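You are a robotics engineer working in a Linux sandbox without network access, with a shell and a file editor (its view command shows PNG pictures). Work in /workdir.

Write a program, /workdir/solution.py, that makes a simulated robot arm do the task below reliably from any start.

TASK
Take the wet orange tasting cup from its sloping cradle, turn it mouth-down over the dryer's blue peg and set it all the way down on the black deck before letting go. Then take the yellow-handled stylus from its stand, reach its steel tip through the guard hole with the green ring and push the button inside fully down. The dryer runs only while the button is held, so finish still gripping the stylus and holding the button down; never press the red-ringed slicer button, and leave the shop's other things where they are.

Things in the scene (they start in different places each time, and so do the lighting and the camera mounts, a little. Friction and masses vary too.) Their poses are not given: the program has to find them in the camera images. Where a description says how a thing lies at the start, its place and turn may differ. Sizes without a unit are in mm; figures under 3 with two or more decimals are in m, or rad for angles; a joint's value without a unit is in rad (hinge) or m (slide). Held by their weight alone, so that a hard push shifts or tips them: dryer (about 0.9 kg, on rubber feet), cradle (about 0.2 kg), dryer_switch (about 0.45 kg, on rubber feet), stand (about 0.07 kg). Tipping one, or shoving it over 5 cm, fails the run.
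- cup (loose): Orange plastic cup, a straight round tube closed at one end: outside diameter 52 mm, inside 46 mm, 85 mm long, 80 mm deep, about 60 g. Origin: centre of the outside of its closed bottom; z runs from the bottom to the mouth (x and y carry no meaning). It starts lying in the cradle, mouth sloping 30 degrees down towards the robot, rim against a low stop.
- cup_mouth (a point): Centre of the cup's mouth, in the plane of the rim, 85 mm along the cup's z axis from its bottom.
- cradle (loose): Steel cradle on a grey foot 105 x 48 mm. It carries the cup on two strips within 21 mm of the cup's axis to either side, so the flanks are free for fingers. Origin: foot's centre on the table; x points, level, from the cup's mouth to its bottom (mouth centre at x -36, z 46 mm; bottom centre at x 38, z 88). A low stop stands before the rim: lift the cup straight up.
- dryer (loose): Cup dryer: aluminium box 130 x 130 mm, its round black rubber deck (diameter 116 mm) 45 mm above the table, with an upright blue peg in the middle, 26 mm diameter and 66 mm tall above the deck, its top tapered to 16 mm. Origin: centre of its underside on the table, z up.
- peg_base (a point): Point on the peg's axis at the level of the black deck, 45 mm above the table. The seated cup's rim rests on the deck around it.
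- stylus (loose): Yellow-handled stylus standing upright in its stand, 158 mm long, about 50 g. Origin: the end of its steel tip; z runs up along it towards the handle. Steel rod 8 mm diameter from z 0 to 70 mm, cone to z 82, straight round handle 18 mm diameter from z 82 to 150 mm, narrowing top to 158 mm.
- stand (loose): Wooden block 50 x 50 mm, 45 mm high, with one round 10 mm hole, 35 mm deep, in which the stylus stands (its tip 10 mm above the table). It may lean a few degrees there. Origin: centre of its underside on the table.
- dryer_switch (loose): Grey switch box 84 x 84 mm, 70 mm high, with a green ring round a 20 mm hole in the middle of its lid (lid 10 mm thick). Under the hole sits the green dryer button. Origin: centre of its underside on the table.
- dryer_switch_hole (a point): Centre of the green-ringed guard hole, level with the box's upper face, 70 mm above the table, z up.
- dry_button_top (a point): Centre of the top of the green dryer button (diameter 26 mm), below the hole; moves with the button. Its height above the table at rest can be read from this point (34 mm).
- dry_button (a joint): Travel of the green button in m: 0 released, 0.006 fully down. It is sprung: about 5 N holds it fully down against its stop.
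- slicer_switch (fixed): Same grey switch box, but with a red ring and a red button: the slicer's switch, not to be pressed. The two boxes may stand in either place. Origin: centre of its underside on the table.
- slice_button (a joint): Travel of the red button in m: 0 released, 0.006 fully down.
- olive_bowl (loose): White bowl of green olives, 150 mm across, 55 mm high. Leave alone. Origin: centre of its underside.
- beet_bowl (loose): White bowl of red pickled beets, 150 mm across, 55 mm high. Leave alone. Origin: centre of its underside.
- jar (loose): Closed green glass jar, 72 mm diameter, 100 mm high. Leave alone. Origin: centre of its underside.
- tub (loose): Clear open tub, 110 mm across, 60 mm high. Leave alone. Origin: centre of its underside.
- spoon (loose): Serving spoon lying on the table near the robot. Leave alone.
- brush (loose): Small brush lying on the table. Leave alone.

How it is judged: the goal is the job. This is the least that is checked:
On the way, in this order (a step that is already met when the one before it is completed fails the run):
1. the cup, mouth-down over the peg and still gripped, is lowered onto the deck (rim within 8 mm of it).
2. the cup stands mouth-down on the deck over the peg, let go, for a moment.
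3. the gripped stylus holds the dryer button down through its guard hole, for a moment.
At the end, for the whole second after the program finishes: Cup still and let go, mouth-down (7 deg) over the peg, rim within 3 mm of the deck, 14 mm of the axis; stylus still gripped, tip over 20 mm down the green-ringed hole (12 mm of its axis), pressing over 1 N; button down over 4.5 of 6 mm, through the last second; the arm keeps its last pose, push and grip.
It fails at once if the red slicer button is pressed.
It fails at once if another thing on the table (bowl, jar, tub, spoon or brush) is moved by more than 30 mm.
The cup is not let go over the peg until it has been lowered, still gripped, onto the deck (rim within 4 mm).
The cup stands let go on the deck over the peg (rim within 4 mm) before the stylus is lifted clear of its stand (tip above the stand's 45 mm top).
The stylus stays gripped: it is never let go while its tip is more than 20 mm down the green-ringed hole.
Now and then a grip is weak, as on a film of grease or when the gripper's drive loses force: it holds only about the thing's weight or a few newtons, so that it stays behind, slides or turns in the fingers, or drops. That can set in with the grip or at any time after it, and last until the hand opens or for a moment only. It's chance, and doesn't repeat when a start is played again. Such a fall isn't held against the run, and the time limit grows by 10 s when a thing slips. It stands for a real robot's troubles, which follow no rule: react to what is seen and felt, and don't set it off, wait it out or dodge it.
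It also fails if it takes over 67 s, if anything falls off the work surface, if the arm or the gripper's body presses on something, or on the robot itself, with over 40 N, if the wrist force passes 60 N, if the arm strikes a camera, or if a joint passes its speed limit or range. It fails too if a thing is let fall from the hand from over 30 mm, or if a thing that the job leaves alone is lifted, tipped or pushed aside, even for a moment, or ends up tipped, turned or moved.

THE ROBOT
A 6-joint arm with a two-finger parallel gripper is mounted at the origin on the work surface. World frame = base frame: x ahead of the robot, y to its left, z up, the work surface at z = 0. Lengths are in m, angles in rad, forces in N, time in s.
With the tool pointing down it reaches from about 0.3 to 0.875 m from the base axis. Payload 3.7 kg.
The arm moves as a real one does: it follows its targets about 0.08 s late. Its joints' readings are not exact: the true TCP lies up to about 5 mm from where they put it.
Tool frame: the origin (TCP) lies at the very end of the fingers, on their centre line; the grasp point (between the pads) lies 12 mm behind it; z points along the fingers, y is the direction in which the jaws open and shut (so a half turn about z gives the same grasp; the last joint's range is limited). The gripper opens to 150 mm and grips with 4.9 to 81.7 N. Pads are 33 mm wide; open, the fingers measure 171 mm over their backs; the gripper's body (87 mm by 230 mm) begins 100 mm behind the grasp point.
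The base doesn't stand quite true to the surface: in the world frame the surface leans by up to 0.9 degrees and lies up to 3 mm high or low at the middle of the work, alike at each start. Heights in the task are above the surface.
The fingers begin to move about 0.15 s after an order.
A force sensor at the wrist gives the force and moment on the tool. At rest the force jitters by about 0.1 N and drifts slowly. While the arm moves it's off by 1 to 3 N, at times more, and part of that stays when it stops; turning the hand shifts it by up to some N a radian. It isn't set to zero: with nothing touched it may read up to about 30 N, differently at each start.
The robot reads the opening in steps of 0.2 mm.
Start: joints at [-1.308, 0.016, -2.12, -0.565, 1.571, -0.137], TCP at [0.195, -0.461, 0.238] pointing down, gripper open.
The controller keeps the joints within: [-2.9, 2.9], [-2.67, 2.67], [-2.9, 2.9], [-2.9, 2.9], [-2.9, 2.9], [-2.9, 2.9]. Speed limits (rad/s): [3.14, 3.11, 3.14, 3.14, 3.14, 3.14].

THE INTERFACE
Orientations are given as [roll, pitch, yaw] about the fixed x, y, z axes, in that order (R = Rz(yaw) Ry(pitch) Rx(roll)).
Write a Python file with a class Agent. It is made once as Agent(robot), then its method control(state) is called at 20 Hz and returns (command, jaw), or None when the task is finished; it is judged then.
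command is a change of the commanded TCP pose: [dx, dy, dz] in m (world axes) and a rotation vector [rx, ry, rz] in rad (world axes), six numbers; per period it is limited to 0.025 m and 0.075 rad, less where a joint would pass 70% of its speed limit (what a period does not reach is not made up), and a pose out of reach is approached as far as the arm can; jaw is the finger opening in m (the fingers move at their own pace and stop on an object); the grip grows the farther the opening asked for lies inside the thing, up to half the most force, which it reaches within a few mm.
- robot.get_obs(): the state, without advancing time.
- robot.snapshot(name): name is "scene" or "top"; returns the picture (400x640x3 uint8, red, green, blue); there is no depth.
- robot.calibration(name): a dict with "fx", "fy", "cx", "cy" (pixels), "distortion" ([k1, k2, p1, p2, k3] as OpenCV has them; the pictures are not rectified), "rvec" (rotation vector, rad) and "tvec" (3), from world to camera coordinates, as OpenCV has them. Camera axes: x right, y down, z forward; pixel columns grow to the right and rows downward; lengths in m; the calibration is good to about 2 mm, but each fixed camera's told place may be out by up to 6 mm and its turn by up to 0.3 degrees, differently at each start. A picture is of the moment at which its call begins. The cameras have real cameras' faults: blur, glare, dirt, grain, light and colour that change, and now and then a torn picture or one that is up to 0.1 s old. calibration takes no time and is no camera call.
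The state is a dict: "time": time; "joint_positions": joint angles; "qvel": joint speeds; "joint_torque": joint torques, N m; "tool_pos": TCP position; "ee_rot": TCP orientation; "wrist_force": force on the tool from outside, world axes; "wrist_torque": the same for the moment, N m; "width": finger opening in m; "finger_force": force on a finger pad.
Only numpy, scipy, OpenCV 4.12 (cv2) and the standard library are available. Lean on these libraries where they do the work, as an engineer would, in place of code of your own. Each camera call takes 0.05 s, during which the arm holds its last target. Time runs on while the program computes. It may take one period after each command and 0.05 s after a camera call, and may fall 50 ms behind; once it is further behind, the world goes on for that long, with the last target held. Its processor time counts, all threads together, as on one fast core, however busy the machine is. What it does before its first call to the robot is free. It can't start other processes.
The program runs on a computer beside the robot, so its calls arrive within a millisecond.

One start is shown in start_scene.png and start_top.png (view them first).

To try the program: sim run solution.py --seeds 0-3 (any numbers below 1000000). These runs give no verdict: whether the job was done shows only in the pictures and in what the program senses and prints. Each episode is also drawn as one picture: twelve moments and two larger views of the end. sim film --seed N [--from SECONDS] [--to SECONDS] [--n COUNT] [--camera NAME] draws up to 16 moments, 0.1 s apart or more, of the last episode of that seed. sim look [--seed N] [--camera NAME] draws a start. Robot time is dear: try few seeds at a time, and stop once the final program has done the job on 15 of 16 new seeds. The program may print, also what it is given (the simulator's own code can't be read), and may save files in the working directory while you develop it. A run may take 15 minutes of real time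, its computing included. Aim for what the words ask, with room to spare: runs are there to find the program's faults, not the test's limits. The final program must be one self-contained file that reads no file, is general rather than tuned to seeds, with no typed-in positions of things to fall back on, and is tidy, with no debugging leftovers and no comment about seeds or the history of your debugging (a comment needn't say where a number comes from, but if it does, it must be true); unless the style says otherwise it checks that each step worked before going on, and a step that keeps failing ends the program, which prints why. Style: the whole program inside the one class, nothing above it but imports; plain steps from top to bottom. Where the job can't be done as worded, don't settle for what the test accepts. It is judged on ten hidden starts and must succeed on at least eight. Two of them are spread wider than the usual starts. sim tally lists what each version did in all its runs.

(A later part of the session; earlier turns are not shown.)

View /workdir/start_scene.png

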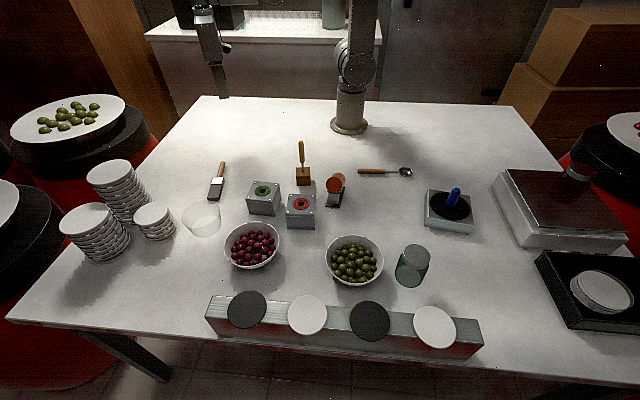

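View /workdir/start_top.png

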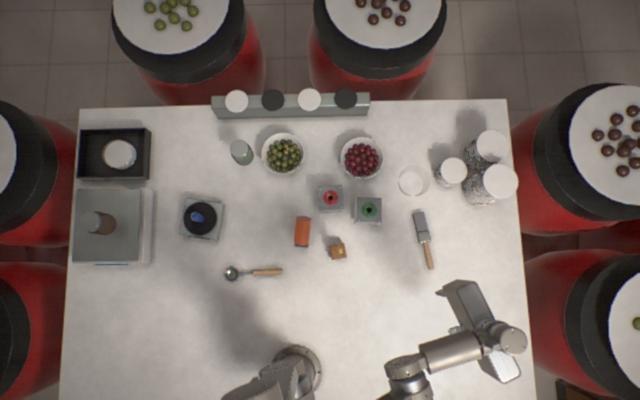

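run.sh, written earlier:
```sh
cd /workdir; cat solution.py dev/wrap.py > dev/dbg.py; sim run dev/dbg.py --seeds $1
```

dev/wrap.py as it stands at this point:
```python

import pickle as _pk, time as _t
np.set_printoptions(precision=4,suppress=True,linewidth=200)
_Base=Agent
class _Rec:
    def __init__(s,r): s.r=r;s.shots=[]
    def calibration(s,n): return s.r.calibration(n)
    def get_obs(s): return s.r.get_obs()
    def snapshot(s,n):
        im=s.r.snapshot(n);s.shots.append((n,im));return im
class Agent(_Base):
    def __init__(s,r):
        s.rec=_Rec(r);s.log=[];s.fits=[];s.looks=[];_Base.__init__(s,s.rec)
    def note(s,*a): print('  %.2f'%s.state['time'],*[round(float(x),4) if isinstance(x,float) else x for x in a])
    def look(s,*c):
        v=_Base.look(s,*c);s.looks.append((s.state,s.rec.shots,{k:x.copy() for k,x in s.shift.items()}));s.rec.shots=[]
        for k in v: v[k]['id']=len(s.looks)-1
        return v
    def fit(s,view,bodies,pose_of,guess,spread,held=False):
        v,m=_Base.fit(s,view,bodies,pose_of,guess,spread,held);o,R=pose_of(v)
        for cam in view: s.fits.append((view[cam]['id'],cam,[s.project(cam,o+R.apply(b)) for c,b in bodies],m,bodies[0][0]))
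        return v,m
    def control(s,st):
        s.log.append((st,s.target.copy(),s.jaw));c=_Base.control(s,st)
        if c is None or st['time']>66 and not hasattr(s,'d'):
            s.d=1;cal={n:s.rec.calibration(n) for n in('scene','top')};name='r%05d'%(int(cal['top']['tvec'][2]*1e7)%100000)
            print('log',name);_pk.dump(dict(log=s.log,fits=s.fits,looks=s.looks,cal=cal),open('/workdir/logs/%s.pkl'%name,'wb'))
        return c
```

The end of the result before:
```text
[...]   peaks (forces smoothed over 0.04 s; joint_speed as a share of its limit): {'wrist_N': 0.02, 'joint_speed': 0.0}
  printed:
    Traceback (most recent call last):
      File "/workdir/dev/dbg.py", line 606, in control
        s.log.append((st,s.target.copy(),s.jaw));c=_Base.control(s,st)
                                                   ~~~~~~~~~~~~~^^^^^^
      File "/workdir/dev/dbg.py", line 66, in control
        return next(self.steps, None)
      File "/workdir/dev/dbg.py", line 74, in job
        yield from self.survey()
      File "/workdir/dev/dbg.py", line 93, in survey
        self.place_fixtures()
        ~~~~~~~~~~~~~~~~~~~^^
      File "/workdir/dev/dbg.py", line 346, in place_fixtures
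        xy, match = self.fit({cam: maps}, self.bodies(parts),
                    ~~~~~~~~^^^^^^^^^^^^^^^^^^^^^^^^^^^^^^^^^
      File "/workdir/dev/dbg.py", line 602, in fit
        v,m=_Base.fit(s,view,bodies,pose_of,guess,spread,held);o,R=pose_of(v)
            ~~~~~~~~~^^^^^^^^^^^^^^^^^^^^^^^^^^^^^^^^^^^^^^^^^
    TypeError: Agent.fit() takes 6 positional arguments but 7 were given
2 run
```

```bash
cd /workdir; sed -i 's/,held=False//; s/spread,held)/spread)/' dev/wrap.py; sh dev/run.sh 0-1
```

```text
seed 0: ran (38.72 s, 0.52 s of it while the program computed)
  peaks (forces smoothed over 0.04 s; joint_speed as a share of its limit): {'wrist_N': 8.85, 'joint_speed': 0.39}
  printed:
      0.00 blue peg (array([0.5164, 0.2763, 0.0499]), np.float64(0.9245283018867925)) [ 3.5958 -0.6119  0.0158] 0.9149
      0.00 green ring (array([ 0.5344, -0.2693,  0.0685]), np.float64(1.0)) [3.3275 2.5606 0.0515] 1.0
      0.00 find cup [0.5951 0.0402 0.0673] [0.8456 0.1775 0.5034] 0.9241
      3.94 fingers [-2.1724  1.828   2.592 ] 0.7706
      3.94 blue peg (array([0.5213, 0.2732, 0.0499]), np.float64(0.9182389937106918)) [-4.7356  1.2229 -0.0159] 0.9149
      3.94 green ring (array([ 0.5393, -0.2701,  0.0686]), np.float64(1.0)) [-5.0573  2.0782 -0.0078] 1.0
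      3.94 find cup [0.6001 0.0381 0.0677] [0.8449 0.1754 0.5053] 0.9308
      8.06 grip 0.0522 40.8445
      12.66 held cup [ 0.0609 -0.0035  1.0329 -0.0024] 0.9688
      16.36 rim 0.0472
      21.91 fingers [ 1.2835 -1.7974 -0.6983] 0.7767
      21.91 blue peg (array([0.5193, 0.2754, 0.0499]), np.float64(0.9245283018867925)) [ 2.2066 -2.645  -0.0171] 0.9149
      21.91 green ring (array([ 0.5373, -0.2686,  0.0686]), np.float64(1.0)) [ 1.9476 -1.1351 -0.0009] 1.0
      21.91 seated [-0.0015  0.0015  0.0013  0.0244  0.0052] 0.8228
      21.91 find stylus [ 0.4401 -0.1201  0.1266] [-0.0174 -0.0178  0.9997] 1.0
      23.12 resync [ 0.0011 -0.0012  0.0031] 0.0071
      27.02 grip 0.0173 40.7024
      30.17 held stylus [ 0.1343 -0.0007 -0.0056 -0.    ] 0.9595
      33.77 tip None
      37.37 press 0.0267 9.431
    Done at 37.4 s: cup on the dryer, button held down.
    log r21402
seed 1: ran (39.38 s, 0.63 s of it while the program computed)
  peaks (forces smoothed over 0.04 s; joint_speed as a share of its limit): {'wrist_N': 9.12, 'joint_speed': 0.44}
  printed:
      0.00 blue peg (array([0.5362, 0.3173, 0.0505]), np.float64(0.9467455621301775)) [-14.053    9.2985   0.0198] 0.9247
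      0.00 green ring (array([ 0.5271, -0.1069,  0.0704]), np.float64(1.0)) [-13.1407   6.5519  -0.0068] 1.0
      0.00 find cup [0.5682 0.0531 0.067 ] [ 0.8602 -0.0039  0.5099] 1.0
      3.93 fingers [ 3.2161  3.037  -3.2307] 0.6944
      3.93 blue peg (array([0.5297, 0.316 , 0.0504]), np.float64(0.9467455621301775)) [5.9105 2.8979 0.072 ] 0.9247
      3.93 green ring (array([ 0.5205, -0.1105,  0.0703]), np.float64(1.0)) [6.9803 2.4768 0.0739] 1.0
      3.93 find cup [0.5616 0.0504 0.0668] [ 0.8602 -0.0037  0.51  ] 1.0
      7.96 grip 0.0522 40.8464
      12.86 held cup [ 0.0622 -0.0052  1.0297 -0.0006] 1.0
      17.01 rim 0.0455
      22.86 fingers [ 0.6659 -0.6183 -0.6777] 0.7573
      22.86 blue peg (array([0.5284, 0.317 , 0.0504]), np.float64(0.9467455621301775)) [ 0.6886 -0.7221 -0.0041] 0.9247
      22.86 green ring (array([ 0.5191, -0.11  ,  0.0703]), np.float64(1.0)) [ 1.8641 -0.7607  0.003 ] 1.0
      22.86 seated [-0.001   0.0022  0.0003  0.0301  0.0048] 0.9576
      22.86 find stylus [ 0.4065 -0.2246  0.1245] [-0.0058 -0.0073  1.    ] 1.0
      24.03 resync [ 0.0013 -0.0009  0.003 ] 0.0071
      28.48 grip 0.0171 40.8499
      31.13 held stylus [ 0.1325 -0.0029 -0.0111 -0.    ] 0.9718
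      34.68 tip None
      38.08 press 0.0275 9.4988
    Done at 38.1 s: cup on the dryer, button held down.
    log r99031
seed 0 drawn, picture: /workdir/pics/film_37_0.png
seed 1 drawn, picture: /workdir/pics/film_37_1.png
2 run
```

View /workdir/pics/film_37_0.png

```bash
cd /workdir; cat > dev/ov.py <<'E'
import sys,pickle,cv2,numpy as np
rows=[]
for name in sys.argv[1:]:
    d=pickle.load(open(f'logs/{name}.pkl','rb'));t=[]
    for i,cam,parts,m,col in d['fits']:
        if i==0: continue
        st,shots,_=d['looks'][i];im=[x for n,x in shots if n==cam][1];c=np.vstack(parts);c=((c.min(0)+c.max(0))/2).astype(int)-32
        im=cv2.resize(cv2.getRectSubPix(im,(64,64),(float(c[0]+31.5),float(c[1]+31.5))),None,fx=4,fy=4,interpolation=cv2.INTER_CUBIC)
        for p in parts: cv2.polylines(im,[cv2.convexHull(((p-c+.5)*4).astype(np.int32))],True,(0,255,255),1)
        cv2.putText(im,'%s %.1f m%.2f'%(name,st['time'],m),(2,12),0,.45,(255,0,255),1);t.append(im)
    t+=[np.zeros((256,256,3),np.uint8)]*(-len(t)%7)
    rows+=[np.hstack(t[k:k+7]) for k in range(0,len(t),7)]
cv2.imwrite('pics/ov.png',np.vstack(rows)[...,::-1])
E
python3 dev/ov.py r21402 r99031
python3 - <<'E'
import pickle,numpy as np
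np.set_printoptions(precision=4,suppress=True,linewidth=200)
d=pickle.load(open('logs/r21402.pkl','rb'))
for st,tg,j in d['log'][::5]: print('%.2f'%st['time'],st['tool_pos'],tg[3:].round(2),st['joint_positions'].round(2),st['wrist_force'].round(1),round(st['width'],4),round(st['finger_force'],1))
E
```

View /workdir/pics/ov.png

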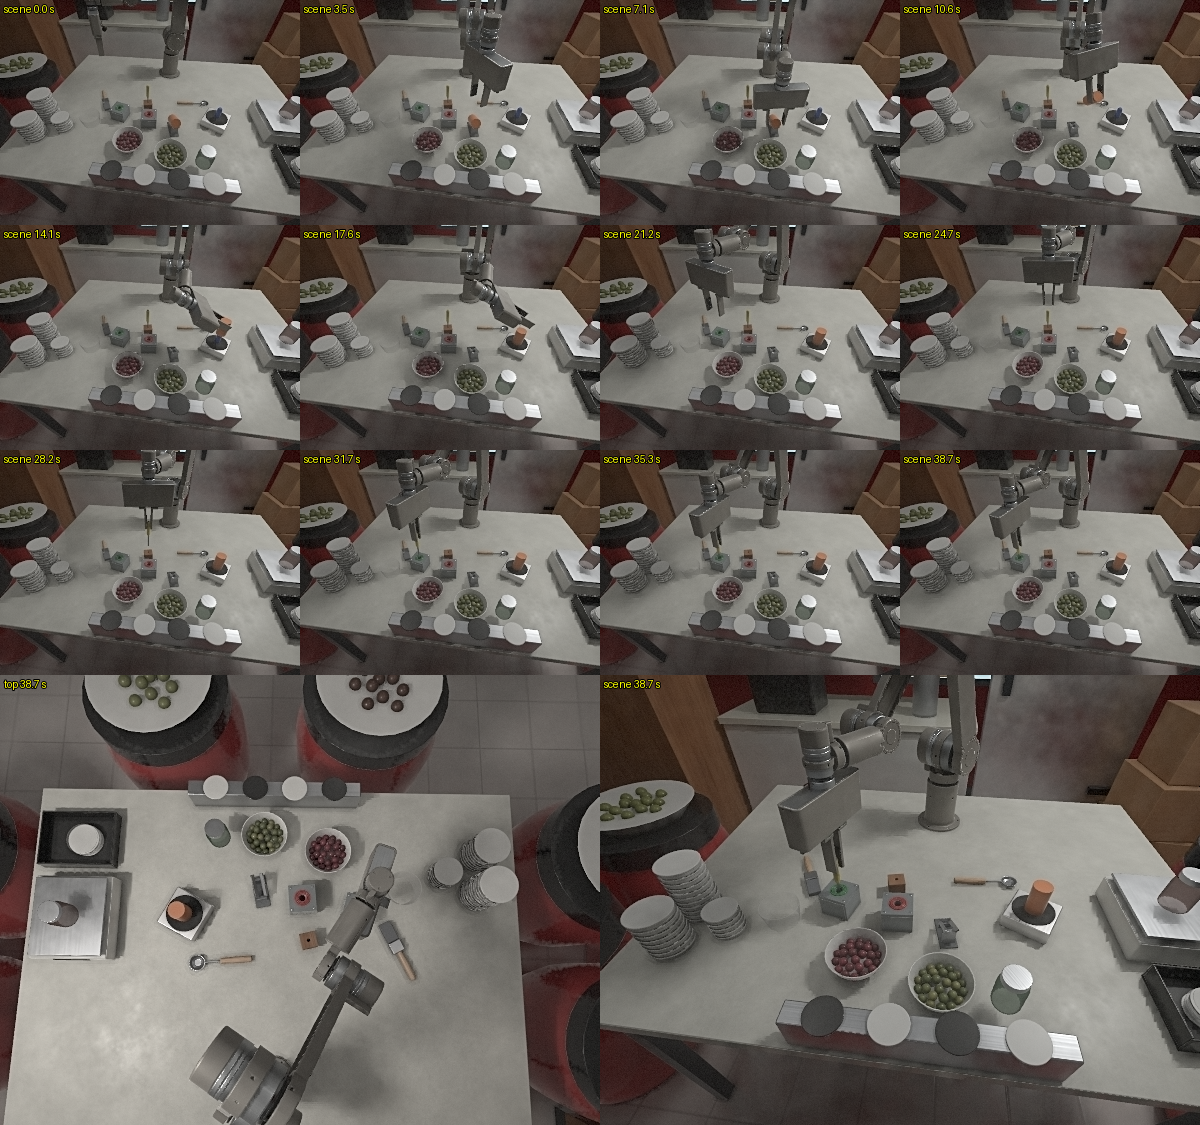

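```text
0.00 [ 0.1945 -0.46    0.2379] [-1.17  0.  ] [-1.31  0.02 -2.12 -0.56  1.57 -0.14] [  3.6   6.9 -11.6] 0.15 0.0
0.69 [ 0.1992 -0.4544  0.2379] [-1.17  0.  ] [-1.3   0.01 -2.13 -0.57  1.57 -0.13] [  2.4   6.8 -11.6] 0.1391 0.0
0.94 [ 0.221  -0.4274  0.2366] [-1.16  0.  ] [-1.24 -0.03 -2.17 -0.57  1.57 -0.08] [  2.7   5.6 -12.3] 0.0958 0.0
1.19 [ 0.2561 -0.3837  0.2343] [-1.14  0.  ] [-1.13 -0.07 -2.22 -0.58  1.57  0.01] [  3.4   6.5 -11.7] 0.0723 0.0
1.44 [ 0.301  -0.3275  0.2313] [-1.12  0.  ] [-0.98 -0.11 -2.27 -0.59  1.57  0.14] [  3.3   5.6 -12. ] 0.0721 0.0
1.69 [ 0.3523 -0.2632  0.2284] [-1.09  0.  ] [-0.8  -0.12 -2.28 -0.6   1.57  0.3 ] [  3.3   6.4 -12.3] 0.0721 0.0
1.94 [ 0.4058 -0.1949  0.2243] [-1.07  0.  ] [-0.6  -0.09 -2.27 -0.62  1.57  0.47] [  4.7   6.9 -12.1] 0.0721 0.0
2.19 [ 0.4592 -0.128   0.2207] [-1.04  0.  ] [-0.42 -0.01 -2.22 -0.63  1.57  0.63] [  2.3   7.2 -12.1] 0.0721 0.0
2.44 [ 0.5081 -0.0666  0.2172] [-1.02  0.  ] [-0.26  0.08 -2.13 -0.64  1.57  0.76] [  3.1   8.3 -12.8] 0.0721 0.0
2.69 [ 0.5499 -0.0152  0.2149] [-1.  0.] [-0.15  0.17 -2.04 -0.64  1.57  0.85] [  2.7   7.4 -11.9] 0.0721 0.0
2.94 [0.5795 0.0218 0.2127] [-0.99  0.  ] [-0.08  0.23 -1.96 -0.62  1.57  0.91] [  4.    8.  -11.8] 0.0721 0.0
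3.19 [0.5941 0.0387 0.2109] [-0.99  0.  ] [-0.05  0.27 -1.91 -0.61  1.57  0.94] [  3.3   7.  -11.7] 0.0721 0.0
3.44 [0.5955 0.0396 0.21  ] [-0.99  0.  ] [-0.05  0.27 -1.91 -0.62  1.57  0.94] [  2.7   7.1 -10.3] 0.0721 0.0
3.69 [0.5954 0.0396 0.1699] [-0.99  0.  ] [-0.05  0.34 -1.97 -0.74  1.57  0.94] [  2.8   6.3 -11.9] 0.0721 0.0
3.94 [0.5942 0.0397 0.1463] [-0.99  0.  ] [-0.05  0.38 -2.   -0.81  1.57  0.94] [  2.6   7.4 -12.4] 0.0721 0.0
4.51 [0.5963 0.0396 0.1485] [-0.91  0.  ] [-0.05  0.38 -2.   -0.81  1.57  0.9 ] [  2.9   7.  -11.8] 0.0721 0.0
4.76 [0.5996 0.0394 0.1458] [-0.73  0.  ] [-0.05  0.39 -1.99 -0.81  1.57  0.74] [  2.    6.5 -11.6] 0.0721 0.0
5.01 [0.6043 0.0397 0.1417] [-0.47  0.  ] [-0.05  0.41 -1.98 -0.82  1.57  0.5 ] [  2.1   6.2 -11.6] 0.0721 0.0
5.26 [0.6097 0.0401 0.1371] [-0.2  0. ] [-0.05  0.43 -1.97 -0.83  1.57  0.24] [  0.9   5.5 -11.3] 0.0721 0.0
5.51 [0.6147 0.0405 0.1329] [0.03 0.  ] [-0.04  0.44 -1.96 -0.83  1.57 -0.01] [ -0.3   4.9 -11.2] 0.0721 0.0
5.76 [0.6183 0.0407 0.1298] [0.18 0.  ] [-0.04  0.46 -1.95 -0.84  1.57 -0.19] [ -0.2   4.7 -11.6] 0.0721 0.0
6.01 [0.6194 0.0411 0.1285] [0.2 0. ] [-0.04  0.46 -1.95 -0.84  1.57 -0.25] [ -0.4   5.1 -11.5] 0.0721 0.0
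6.26 [0.6204 0.0414 0.1268] [0.2 0. ] [-0.04  0.46 -1.95 -0.85  1.57 -0.25] [ -0.7   4.6 -11.2] 0.0721 0.0
6.51 [0.6194 0.0415 0.1124] [0.2 0. ] [-0.04  0.49 -1.96 -0.88  1.57 -0.25] [ -1.6   4.4 -11.8] 0.0721 0.0
6.76 [0.6191 0.0416 0.0931] [0.2 0. ] [-0.04  0.53 -1.98 -0.94  1.57 -0.25] [ -0.6   4.6 -11.3] 0.0721 0.0
7.01 [0.619  0.0416 0.0758] [0.2 0. ] [-0.04  0.57 -1.99 -0.99  1.57 -0.25] [ -0.4   4.6 -11.4] 0.0721 0.0
7.26 [0.619  0.0416 0.0675] [0.2 0. ] [-0.04  0.59 -1.99 -1.01  1.57 -0.25] [ -0.4   5.  -12. ] 0.0721 0.0
7.51 [0.6192 0.0416 0.0676] [0.2 0. ] [-0.04  0.59 -1.99 -1.01  1.57 -0.25] [ -0.4   5.  -11.9] 0.0721 0.0
7.76 [0.6192 0.0416 0.0676] [0.2 0. ] [-0.04  0.59 -1.99 -1.01  1.57 -0.25] [ -0.2   5.  -11.8] 0.0577 0.0
8.01 [0.6192 0.0416 0.0676] [0.2 0. ] [-0.04  0.59 -1.99 -1.01  1.57 -0.25] [ -0.1   4.5 -11.2] 0.0522 40.8
8.26 [0.618  0.0416 0.0702] [0.2 0. ] [-0.04  0.58 -1.99 -1.    1.57 -0.25] [  0.1   4.6 -13.1] 0.0522 40.8
8.51 [0.6194 0.0416 0.0934] [0.2 0. ] [-0.04  0.53 -1.98 -0.94  1.57 -0.25] [ -0.6   6.  -12.5] 0.0522 40.8
8.76 [0.6198 0.0416 0.1123] [0.2 0. ] [-0.04  0.49 -1.96 -0.89  1.57 -0.25] [  0.4   5.2 -11.9] 0.0522 40.8
9.01 [0.6183 0.0416 0.1133] [0.2 0. ] [-0.04  0.49 -1.96 -0.88  1.57 -0.25] [ -0.3   4.8 -13.4] 0.0522 40.8
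9.26 [0.6181 0.0416 0.1598] [0.2 0. ] [-0.04  0.4  -1.91 -0.73  1.57 -0.25] [ -0.1   4.7 -12.3] 0.0522 40.8
9.51 [0.621  0.0415 0.212 ] [0.2 0. ] [-0.04  0.32 -1.84 -0.6   1.57 -0.25] [ -0.5   5.  -10.6] 0.0522 40.8
9.76 [0.6184 0.0423 0.2097] [ 0.22 -0.01] [-0.04  0.32 -1.84 -0.6   1.57 -0.25] [  0.1   4.4 -12.4] 0.0522 40.8
10.01 [0.6142 0.0531 0.2089] [ 0.31 -0.07] [-0.03  0.31 -1.91 -0.69  1.59 -0.31] [ -0.8   5.2 -13.5] 0.0522 40.8
10.26 [0.6053 0.0746 0.209 ] [ 0.46 -0.17] [-0.02  0.28 -2.02 -0.86  1.63 -0.42] [ -1.7   4.5 -13.5] 0.0522 40.8
10.51 [0.5931 0.104  0.209 ] [ 0.65 -0.31] [-0.01  0.27 -2.16 -1.07  1.72 -0.58] [ -0.1   2.5 -12.6] 0.0522 40.8
10.76 [0.5788 0.139  0.2103] [ 0.86 -0.46] [-0.02  0.28 -2.27 -1.27  1.87 -0.78] [ -1.3   2.  -12.2] 0.0522 40.8
11.01 [0.5637 0.1748 0.2097] [ 1.09 -0.61] [-0.04  0.31 -2.34 -1.38  2.06 -1.  ] [ -0.1   2.1 -13.8] 0.0522 40.8
11.26 [0.5491 0.2096 0.2095] [ 1.3  -0.76] [-0.06  0.34 -2.35 -1.35  2.26 -1.23] [ -0.3   1.3 -14. ] 0.0522 40.8
11.51 [0.5362 0.2403 0.2089] [ 1.49 -0.89] [-0.07  0.35 -2.31 -1.16  2.42 -1.47] [  0.9   1.9 -15.8] 0.0522 40.8
11.76 [0.5266 0.2644 0.2086] [ 1.62 -0.99] [-0.06  0.34 -2.23 -0.89  2.53 -1.71] [  1.2   1.5 -14.2] 0.0522 40.8
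12.01 [0.521  0.2795 0.2102] [ 1.7  -1.04] [-0.04  0.34 -2.14 -0.67  2.58 -1.87] [  1.2   1.6 -15.4] 0.0522 40.8
12.26 [0.5195 0.283  0.2103] [ 1.7  -1.04] [-0.04  0.35 -2.12 -0.61  2.59 -1.91] [  1.2   2.4 -14.9] 0.0522 40.8
12.51 [0.5201 0.2831 0.1993] [ 1.7  -1.04] [-0.04  0.37 -2.13 -0.65  2.59 -1.91] [  1.    3.4 -15.6] 0.0522 40.8
13.06 [0.5206 0.2833 0.1958] [ 1.7  -1.04] [-0.04  0.38 -2.14 -0.67  2.59 -1.9 ] [  1.7   1.7 -14.3] 0.0522 40.8
13.31 [0.517  0.286  0.1913] [ 1.7  -1.03] [-0.03  0.39 -2.15 -0.7   2.58 -1.89] [  1.2   2.  -15. ] 0.0522 40.8
13.56 [0.5179 0.286  0.1882] [ 1.7  -1.03] [-0.03  0.4  -2.16 -0.71  2.58 -1.89] [  1.    2.1 -14.6] 0.0522 40.8
13.81 [0.5173 0.286  0.1797] [ 1.7  -1.03] [-0.03  0.42 -2.16 -0.74  2.58 -1.89] [  0.6   2.  -14.4] 0.0522 40.8
14.06 [0.5173 0.286  0.1724] [ 1.7  -1.03] [-0.03  0.43 -2.17 -0.76  2.58 -1.89] [  1.1   2.7 -14.5] 0.0522 40.8
14.31 [0.5172 0.2861 0.1649] [ 1.7  -1.03] [-0.03  0.45 -2.18 -0.79  2.58 -1.89] [  1.1   2.3 -14.5] 0.0522 40.8
14.56 [0.5173 0.2861 0.1611] [ 1.7  -1.03] [-0.03  0.46 -2.18 -0.8   2.58 -1.89] [  1.    1.8 -14.1] 0.0522 40.8
14.81 [0.517  0.2861 0.1472] [ 1.7  -1.03] [-0.03  0.5  -2.19 -0.85  2.58 -1.89] [  1.4   2.6 -14.1] 0.0522 40.8
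15.06 [0.5172 0.2861 0.1323] [ 1.7  -1.03] [-0.03  0.54 -2.2  -0.89  2.58 -1.89] [  0.9   2.5 -14.3] 0.0522 40.8
15.31 [0.5172 0.2861 0.1174] [ 1.7  -1.03] [-0.03  0.58 -2.2  -0.94  2.58 -1.89] [  0.6   2.2 -15.1] 0.0522 40.8
15.56 [0.517  0.2861 0.1092] [ 1.7  -1.03] [-0.03  0.6  -2.21 -0.97  2.58 -1.89] [  1.    1.6 -14.7] 0.0522 40.8
15.81 [0.5174 0.2861 0.1094] [ 1.7  -1.03] [-0.03  0.6  -2.21 -0.97  2.58 -1.89] [  1.3   1.9 -14.6] 0.0522 40.8
16.06 [0.5173 0.2861 0.1081] [ 1.7  -1.03] [-0.03  0.61 -2.21 -0.97  2.58 -1.89] [  1.5   2.1 -14.8] 0.0522 40.8
16.31 [0.5172 0.2861 0.107 ] [ 1.7  -1.03] [-0.03  0.61 -2.21 -0.98  2.58 -1.89] [  1.    1.8 -14.6] 0.0522 40.8
16.56 [0.5174 0.2862 0.1069] [ 1.7  -1.03] [-0.03  0.61 -2.21 -0.98  2.58 -1.89] [ -0.9   0.5 -10.4] 0.0522 40.8
16.81 [0.5172 0.286  0.1064] [ 1.7  -1.03] [-0.03  0.61 -2.21 -0.98  2.58 -1.89] [  0.8   2.5 -14.1] 0.0609 0.0
17.06 [0.5172 0.2861 0.1064] [ 1.7  -1.03] [-0.03  0.61 -2.21 -0.98  2.58 -1.89] [  1.2   2.4 -13.8] 0.0719 0.0
17.31 [0.5147 0.2861 0.1247] [ 1.7  -1.03] [-0.03  0.55 -2.2  -0.9   2.58 -1.89] [ -0.3   2.1 -15.6] 0.0721 0.0
17.56 [0.517  0.286  0.1886] [ 1.7  -1.03] [-0.03  0.39 -2.16 -0.71  2.58 -1.89] [  0.6   3.3 -15. ] 0.0721 0.0
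17.81 [0.5174 0.286  0.2113] [ 1.7  -1.03] [-0.03  0.34 -2.13 -0.63  2.58 -1.89] [  1.2   2.2 -13.8] 0.0721 0.0
18.06 [0.517  0.2819 0.2091] [ 1.67 -1.02] [-0.04  0.34 -2.15 -0.67  2.58 -1.86] [  1.    2.5 -14.3] 0.0721 0.0
18.31 [0.5177 0.2615 0.2089] [ 1.57 -0.97] [-0.07  0.33 -2.23 -0.82  2.55 -1.76] [  1.1   2.1 -13.5] 0.0721 0.0
18.56 [0.5189 0.2272 0.2088] [ 1.42 -0.9 ] [-0.12  0.31 -2.34 -1.04  2.49 -1.61] [ -0.7   2.6 -12.3] 0.0721 0.0
18.81 [0.5206 0.182  0.2085] [ 1.23 -0.81] [-0.18  0.29 -2.45 -1.27  2.41 -1.43] [  1.4   4.7 -13.1] 0.0721 0.0
19.06 [0.5226 0.1285 0.2083] [ 1.01 -0.71] [-0.24  0.28 -2.52 -1.44  2.28 -1.24] [ -0.5   2.4 -13.1] 0.0721 0.0
19.31 [0.5249 0.0695 0.2081] [ 0.77 -0.6 ] [-0.29  0.25 -2.55 -1.52  2.14 -1.05] [ -1.5   2.8 -13.4] 0.0721 0.0
19.56 [0.5271 0.0079 0.2082] [ 0.53 -0.48] [-0.33  0.2  -2.53 -1.48  1.98 -0.86] [  0.1   3.  -13.5] 0.0721 0.0
19.81 [ 0.5298 -0.0538  0.2084] [ 0.29 -0.37] [-0.37  0.17 -2.46 -1.36  1.83 -0.68] [ -0.3   4.3 -13.3] 0.0721 0.0
20.06 [ 0.5324 -0.1127  0.2088] [ 0.06 -0.26] [-0.41  0.16 -2.35 -1.19  1.72 -0.51] [  0.2   4.9 -14.2] 0.0721 0.0
20.31 [ 0.5349 -0.1663  0.2099] [-0.15 -0.17] [-0.46  0.18 -2.22 -1.01  1.64 -0.36] [  0.6   6.7 -12.8] 0.0721 0.0
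20.56 [ 0.5368 -0.2115  0.2098] [-0.31 -0.09] [-0.51  0.21 -2.09 -0.84  1.6  -0.24] [  0.8   6.4 -12.3] 0.0721 0.0
20.81 [ 0.5382 -0.2456  0.2097] [-0.43 -0.03] [-0.55  0.25 -1.98 -0.71  1.58 -0.14] [  0.2   5.9 -11.6] 0.0721 0.0
21.06 [ 0.539  -0.2658  0.2096] [-0.49 -0.  ] [-0.57  0.28 -1.91 -0.63  1.57 -0.09] [  1.2   5.8 -11.7] 0.0721 0.0
21.31 [ 0.5392 -0.2703  0.2101] [-0.5  0. ] [-0.58  0.29 -1.89 -0.61  1.57 -0.08] [  1.    6.9 -11.9] 0.0721 0.0
21.56 [ 0.5407 -0.2713  0.1919] [-0.5  0. ] [-0.58  0.32 -1.92 -0.67  1.57 -0.08] [  0.5   7.1 -11.4] 0.0721 0.0
21.81 [ 0.5377 -0.2694  0.1479] [-0.5  0. ] [-0.58  0.39 -1.98 -0.79  1.57 -0.08] [  1.4   7.  -13.4] 0.0721 0.0
22.67 [ 0.5387 -0.2702  0.1535] [-0.5  0. ] [-0.58  0.38 -1.97 -0.78  1.57 -0.08] [  1.    6.7 -13.1] 0.0721 0.0
22.92 [ 0.5404 -0.2713  0.2003] [-0.5  0. ] [-0.58  0.3  -1.91 -0.65  1.57 -0.08] [ 1.   7.1 -9.6] 0.0402 0.0
23.17 [ 0.54   -0.2711  0.2122] [-0.5  0. ] [-0.58  0.29 -1.89 -0.61  1.57 -0.08] [  1.    7.1 -11.8] 0.038 0.0
23.42 [ 0.5391 -0.2705  0.2098] [-0.5  0. ] [-0.58  0.29 -1.89 -0.61  1.57 -0.08] [  1.1   6.9 -11.6] 0.038 0.0
23.67 [ 0.5381 -0.2695  0.2088] [-0.48  0.  ] [-0.58  0.29 -1.89 -0.61  1.57 -0.08] [  0.7   6.  -11.7] 0.038 0.0
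23.92 [ 0.5157 -0.2357  0.2077] [-0.29  0.  ] [-0.55  0.22 -1.99 -0.63  1.57 -0.19] [  2.    4.5 -12.4] 0.038 0.0
24.17 [ 0.4756 -0.1746  0.2081] [-0.04  0.  ] [-0.49  0.08 -2.16 -0.66  1.57 -0.38] [ -0.3   6.1 -11.3] 0.038 0.0
24.42 [ 0.4437 -0.1259  0.2088] [0.12 0.  ] [-0.42 -0.03 -2.27 -0.67  1.57 -0.52] [ -0.8   6.  -11. ] 0.038 0.0
24.67 [ 0.4393 -0.118   0.2095] [0.13 0.  ] [-0.41 -0.04 -2.29 -0.67  1.57 -0.54] [ -0.9   5.7 -11.8] 0.038 0.0
24.92 [ 0.4391 -0.1179  0.1908] [0.13 0.  ] [-0.41 -0.   -2.32 -0.74  1.57 -0.54] [ -0.1   5.3 -13.1] 0.038 0.0
25.17 [ 0.4401 -0.1185  0.1898] [0.13 0.  ] [-0.41 -0.   -2.33 -0.75  1.57 -0.54] [ -0.2   5.  -11.4] 0.038 0.0
25.42 [ 0.4399 -0.1185  0.179 ] [0.13 0.  ] [-0.41  0.02 -2.35 -0.8   1.57 -0.54] [ -0.3   5.8 -11.6] 0.038 0.0
25.67 [ 0.4395 -0.1183  0.1599] [0.13 0.  ] [-0.41  0.07 -2.38 -0.88  1.57 -0.54] [ -0.8   5.2 -11.2] 0.038 0.0
25.92 [ 0.4392 -0.1182  0.1413] [0.13 0.  ] [-0.41  0.12 -2.41 -0.96  1.57 -0.54] [ -0.1   5.3 -11.9] 0.038 0.0
26.17 [ 0.4392 -0.1182  0.1306] [0.13 0.  ] [-0.41  0.16 -2.43 -1.01  1.57 -0.54] [ -0.3   5.1 -12. ] 0.038 0.0
26.42 [ 0.4395 -0.1183  0.1302] [0.13 0.  ] [-0.41  0.16 -2.43 -1.02  1.57 -0.54] [ -0.2   5.  -11.8] 0.038 0.0
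26.67 [ 0.4395 -0.1183  0.1302] [0.13 0.  ] [-0.41  0.16 -2.43 -1.02  1.57 -0.54] [ -0.3   5.1 -11.8] 0.0278 0.0
26.92 [ 0.4395 -0.1184  0.1302] [0.13 0.  ] [-0.41  0.16 -2.43 -1.02  1.57 -0.54] [ -0.3   5.1 -11.5] 0.0173 40.7
27.17 [ 0.4387 -0.1181  0.1312] [0.13 0.  ] [-0.41  0.15 -2.43 -1.01  1.57 -0.54] [ -0.5   4.8 -12.9] 0.0173 40.7
27.42 [ 0.4393 -0.1183  0.1506] [0.13 0.  ] [-0.41  0.1  -2.4  -0.92  1.57 -0.54] [ -0.7   5.1 -12. ] 0.0173 40.7
27.67 [ 0.44   -0.1186  0.1725] [0.13 0.  ] [-0.41  0.04 -2.36 -0.83  1.57 -0.54] [ -0.6   5.3 -12. ] 0.0173 40.7
27.92 [ 0.4394 -0.1184  0.1757] [0.13 0.  ] [-0.41  0.03 -2.35 -0.81  1.57 -0.54] [  0.1   4.8 -12.3] 0.0173 40.7
28.17 [ 0.4382 -0.1178  0.2052] [0.13 0.  ] [-0.41 -0.04 -2.29 -0.68  1.57 -0.54] [  0.9   6.2 -12.6] 0.0173 40.7
28.42 [ 0.4409 -0.119   0.2416] [0.13 0.  ] [-0.41 -0.1  -2.22 -0.56  1.57 -0.54] [ -0.6   5.2 -10.5] 0.0173 40.7
28.67 [ 0.4406 -0.1207  0.2387] [0.18 0.  ] [-0.42 -0.09 -2.22 -0.55  1.57 -0.57] [ -0.3   5.4 -12.4] 0.0173 40.7
28.92 [ 0.4535 -0.1401  0.24  ] [0.35 0.  ] [-0.44 -0.05 -2.17 -0.55  1.57 -0.74] [ -0.6   4.7 -12.6] 0.0173 40.7
29.17 [ 0.474  -0.1716  0.2417] [0.6  0.01] [-0.48  0.02 -2.09 -0.54  1.57 -1.01] [  1.    2.8 -12.1] 0.0173 40.7
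29.42 [ 0.4974 -0.2077  0.2436] [0.87 0.01] [-0.52  0.1  -2.   -0.53  1.56 -1.31] [ -0.9   2.2 -10.3] 0.0173 40.7
29.67 [ 0.5188 -0.2407  0.2453] [1.1  0.02] [-0.55  0.17 -1.91 -0.51  1.56 -1.58] [ -0.3   2.1 -13.4] 0.0173 40.7
29.92 [ 0.5333 -0.263   0.2464] [1.23 0.02] [-0.56  0.22 -1.85 -0.5   1.55 -1.76] [  0.7   2.  -12.7] 0.0173 40.7
30.17 [ 0.5368 -0.2685  0.247 ] [1.24 0.02] [-0.57  0.23 -1.83 -0.5   1.55 -1.81] [  0.4   1.5 -12.2] 0.0173 40.7
30.57 [ 0.5376 -0.2681  0.2507] [1.24 0.01] [-0.57  0.23 -1.83 -0.49  1.56 -1.81] [  0.    0.8 -11.7] 0.0173 40.7
30.82 [ 0.538  -0.2683  0.25  ] [1.24 0.01] [-0.57  0.23 -1.83 -0.49  1.56 -1.82] [  0.2   1.2 -10.8] 0.0173 40.7
31.07 [ 0.537  -0.2677  0.2279] [1.24 0.01] [-0.57  0.26 -1.87 -0.55  1.56 -1.82] [ -0.3   1.4 -12. ] 0.0173 40.7
31.32 [ 0.5374 -0.2679  0.2081] [1.24 0.01] [-0.57  0.29 -1.9  -0.62  1.56 -1.82] [  0.6   1.5 -12.3] 0.0173 40.7
31.57 [ 0.5371 -0.2677  0.1953] [1.24 0.01] [-0.57  0.3  -1.92 -0.65  1.56 -1.82] [  0.1   1.4 -12.1] 0.0173 40.7
31.82 [ 0.5377 -0.2681  0.1955] [1.24 0.01] [-0.57  0.31 -1.92 -0.66  1.56 -1.82] [  0.5   1.6 -11.8] 0.0173 40.7
32.07 [ 0.5375 -0.268   0.1929] [1.24 0.01] [-0.57  0.31 -1.93 -0.67  1.56 -1.82] [  0.2   1.6 -12.1] 0.0173 40.7
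32.32 [ 0.5375 -0.2679  0.1908] [1.24 0.01] [-0.57  0.31 -1.93 -0.67  1.56 -1.82] [  0.3   1.4 -12.3] 0.0173 40.7
32.57 [ 0.5375 -0.2679  0.1888] [1.24 0.01] [-0.57  0.32 -1.93 -0.68  1.56 -1.82] [  0.    1.5 -11.9] 0.0173 40.7
32.82 [ 0.5374 -0.2679  0.1868] [1.24 0.01] [-0.57  0.32 -1.93 -0.68  1.56 -1.82] [  0.1   1.4 -11.8] 0.0173 40.7
33.07 [ 0.5376 -0.268   0.1816] [1.24 0.01] [-0.57  0.33 -1.94 -0.7   1.56 -1.82] [  0.2   1.5 -11.8] 0.0173 40.7
33.32 [ 0.5374 -0.2679  0.171 ] [1.24 0.01] [-0.57  0.35 -1.96 -0.73  1.56 -1.82] [  0.5   1.4 -11.9] 0.0173 40.7
33.57 [ 0.5374 -0.2679  0.1612] [1.24 0.01] [-0.57  0.36 -1.97 -0.76  1.56 -1.82] [  0.5   1.3 -12.2] 0.0173 40.7
33.82 [ 0.5375 -0.268   0.1586] [1.24 0.01] [-0.57  0.37 -1.97 -0.77  1.56 -1.82] [  0.6   1.4 -11.9] 0.0173 40.7
34.07 [ 0.5375 -0.268   0.1586] [1.24 0.01] [-0.57  0.37 -1.97 -0.77  1.56 -1.82] [ -0.1   1.4 -12.3] 0.0173 40.7
34.32 [ 0.5375 -0.268   0.158 ] [1.24 0.01] [-0.57  0.37 -1.97 -0.77  1.56 -1.82] [  0.3   1.3 -12.6] 0.0173 40.7
34.57 [ 0.5374 -0.2679  0.1569] [1.24 0.01] [-0.57  0.37 -1.98 -0.78  1.56 -1.82] [ -0.    1.3 -11.8] 0.0173 40.7
34.82 [ 0.5374 -0.2679  0.1559] [1.24 0.01] [-0.57  0.37 -1.98 -0.78  1.56 -1.82] [  0.1   1.5 -11.9] 0.0173 40.7
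35.07 [ 0.5374 -0.2679  0.1549] [1.24 0.01] [-0.57  0.37 -1.98 -0.78  1.56 -1.82] [  0.2   1.4 -12.2] 0.0173 40.7
35.32 [ 0.5374 -0.2679  0.1539] [1.24 0.01] [-0.57  0.38 -1.98 -0.79  1.56 -1.82] [  0.1   1.4 -12.2] 0.0173 40.7
35.57 [ 0.5376 -0.268   0.1532] [1.24 0.01] [-0.57  0.38 -1.98 -0.79  1.56 -1.82] [ -0.1   1.3 -10.4] 0.0173 40.7
35.82 [ 0.5376 -0.268   0.1521] [1.24 0.01] [-0.57  0.38 -1.98 -0.79  1.56 -1.82] [-0.3  1.5 -9.9] 0.0173 40.7
36.07 [ 0.5376 -0.268   0.1511] [1.24 0.01] [-0.57  0.38 -1.98 -0.8   1.56 -1.82] [ 0.3  1.7 -9.1] 0.0173 40.7
36.32 [ 0.5376 -0.268   0.1501] [1.24 0.01] [-0.57  0.38 -1.98 -0.8   1.56 -1.82] [ 0.1  1.6 -8.6] 0.0173 40.7
36.57 [ 0.5376 -0.268   0.1491] [1.24 0.01] [-0.57  0.39 -1.99 -0.8   1.56 -1.82] [-0.   1.7 -7.9] 0.0173 40.7
36.82 [ 0.5376 -0.268   0.1481] [1.24 0.01] [-0.57  0.39 -1.99 -0.8   1.56 -1.82] [ 0.2  1.4 -7.5] 0.0173 40.7
37.07 [ 0.5379 -0.2682  0.1476] [1.24 0.01] [-0.57  0.39 -1.99 -0.81  1.56 -1.82] [-0.7  1.9 -3.5] 0.0171 40.7
37.32 [ 0.538  -0.2683  0.1476] [1.24 0.01] [-0.57  0.39 -1.99 -0.81  1.56 -1.82] [-1.1  2.  -2.7] 0.0171 40.7
```

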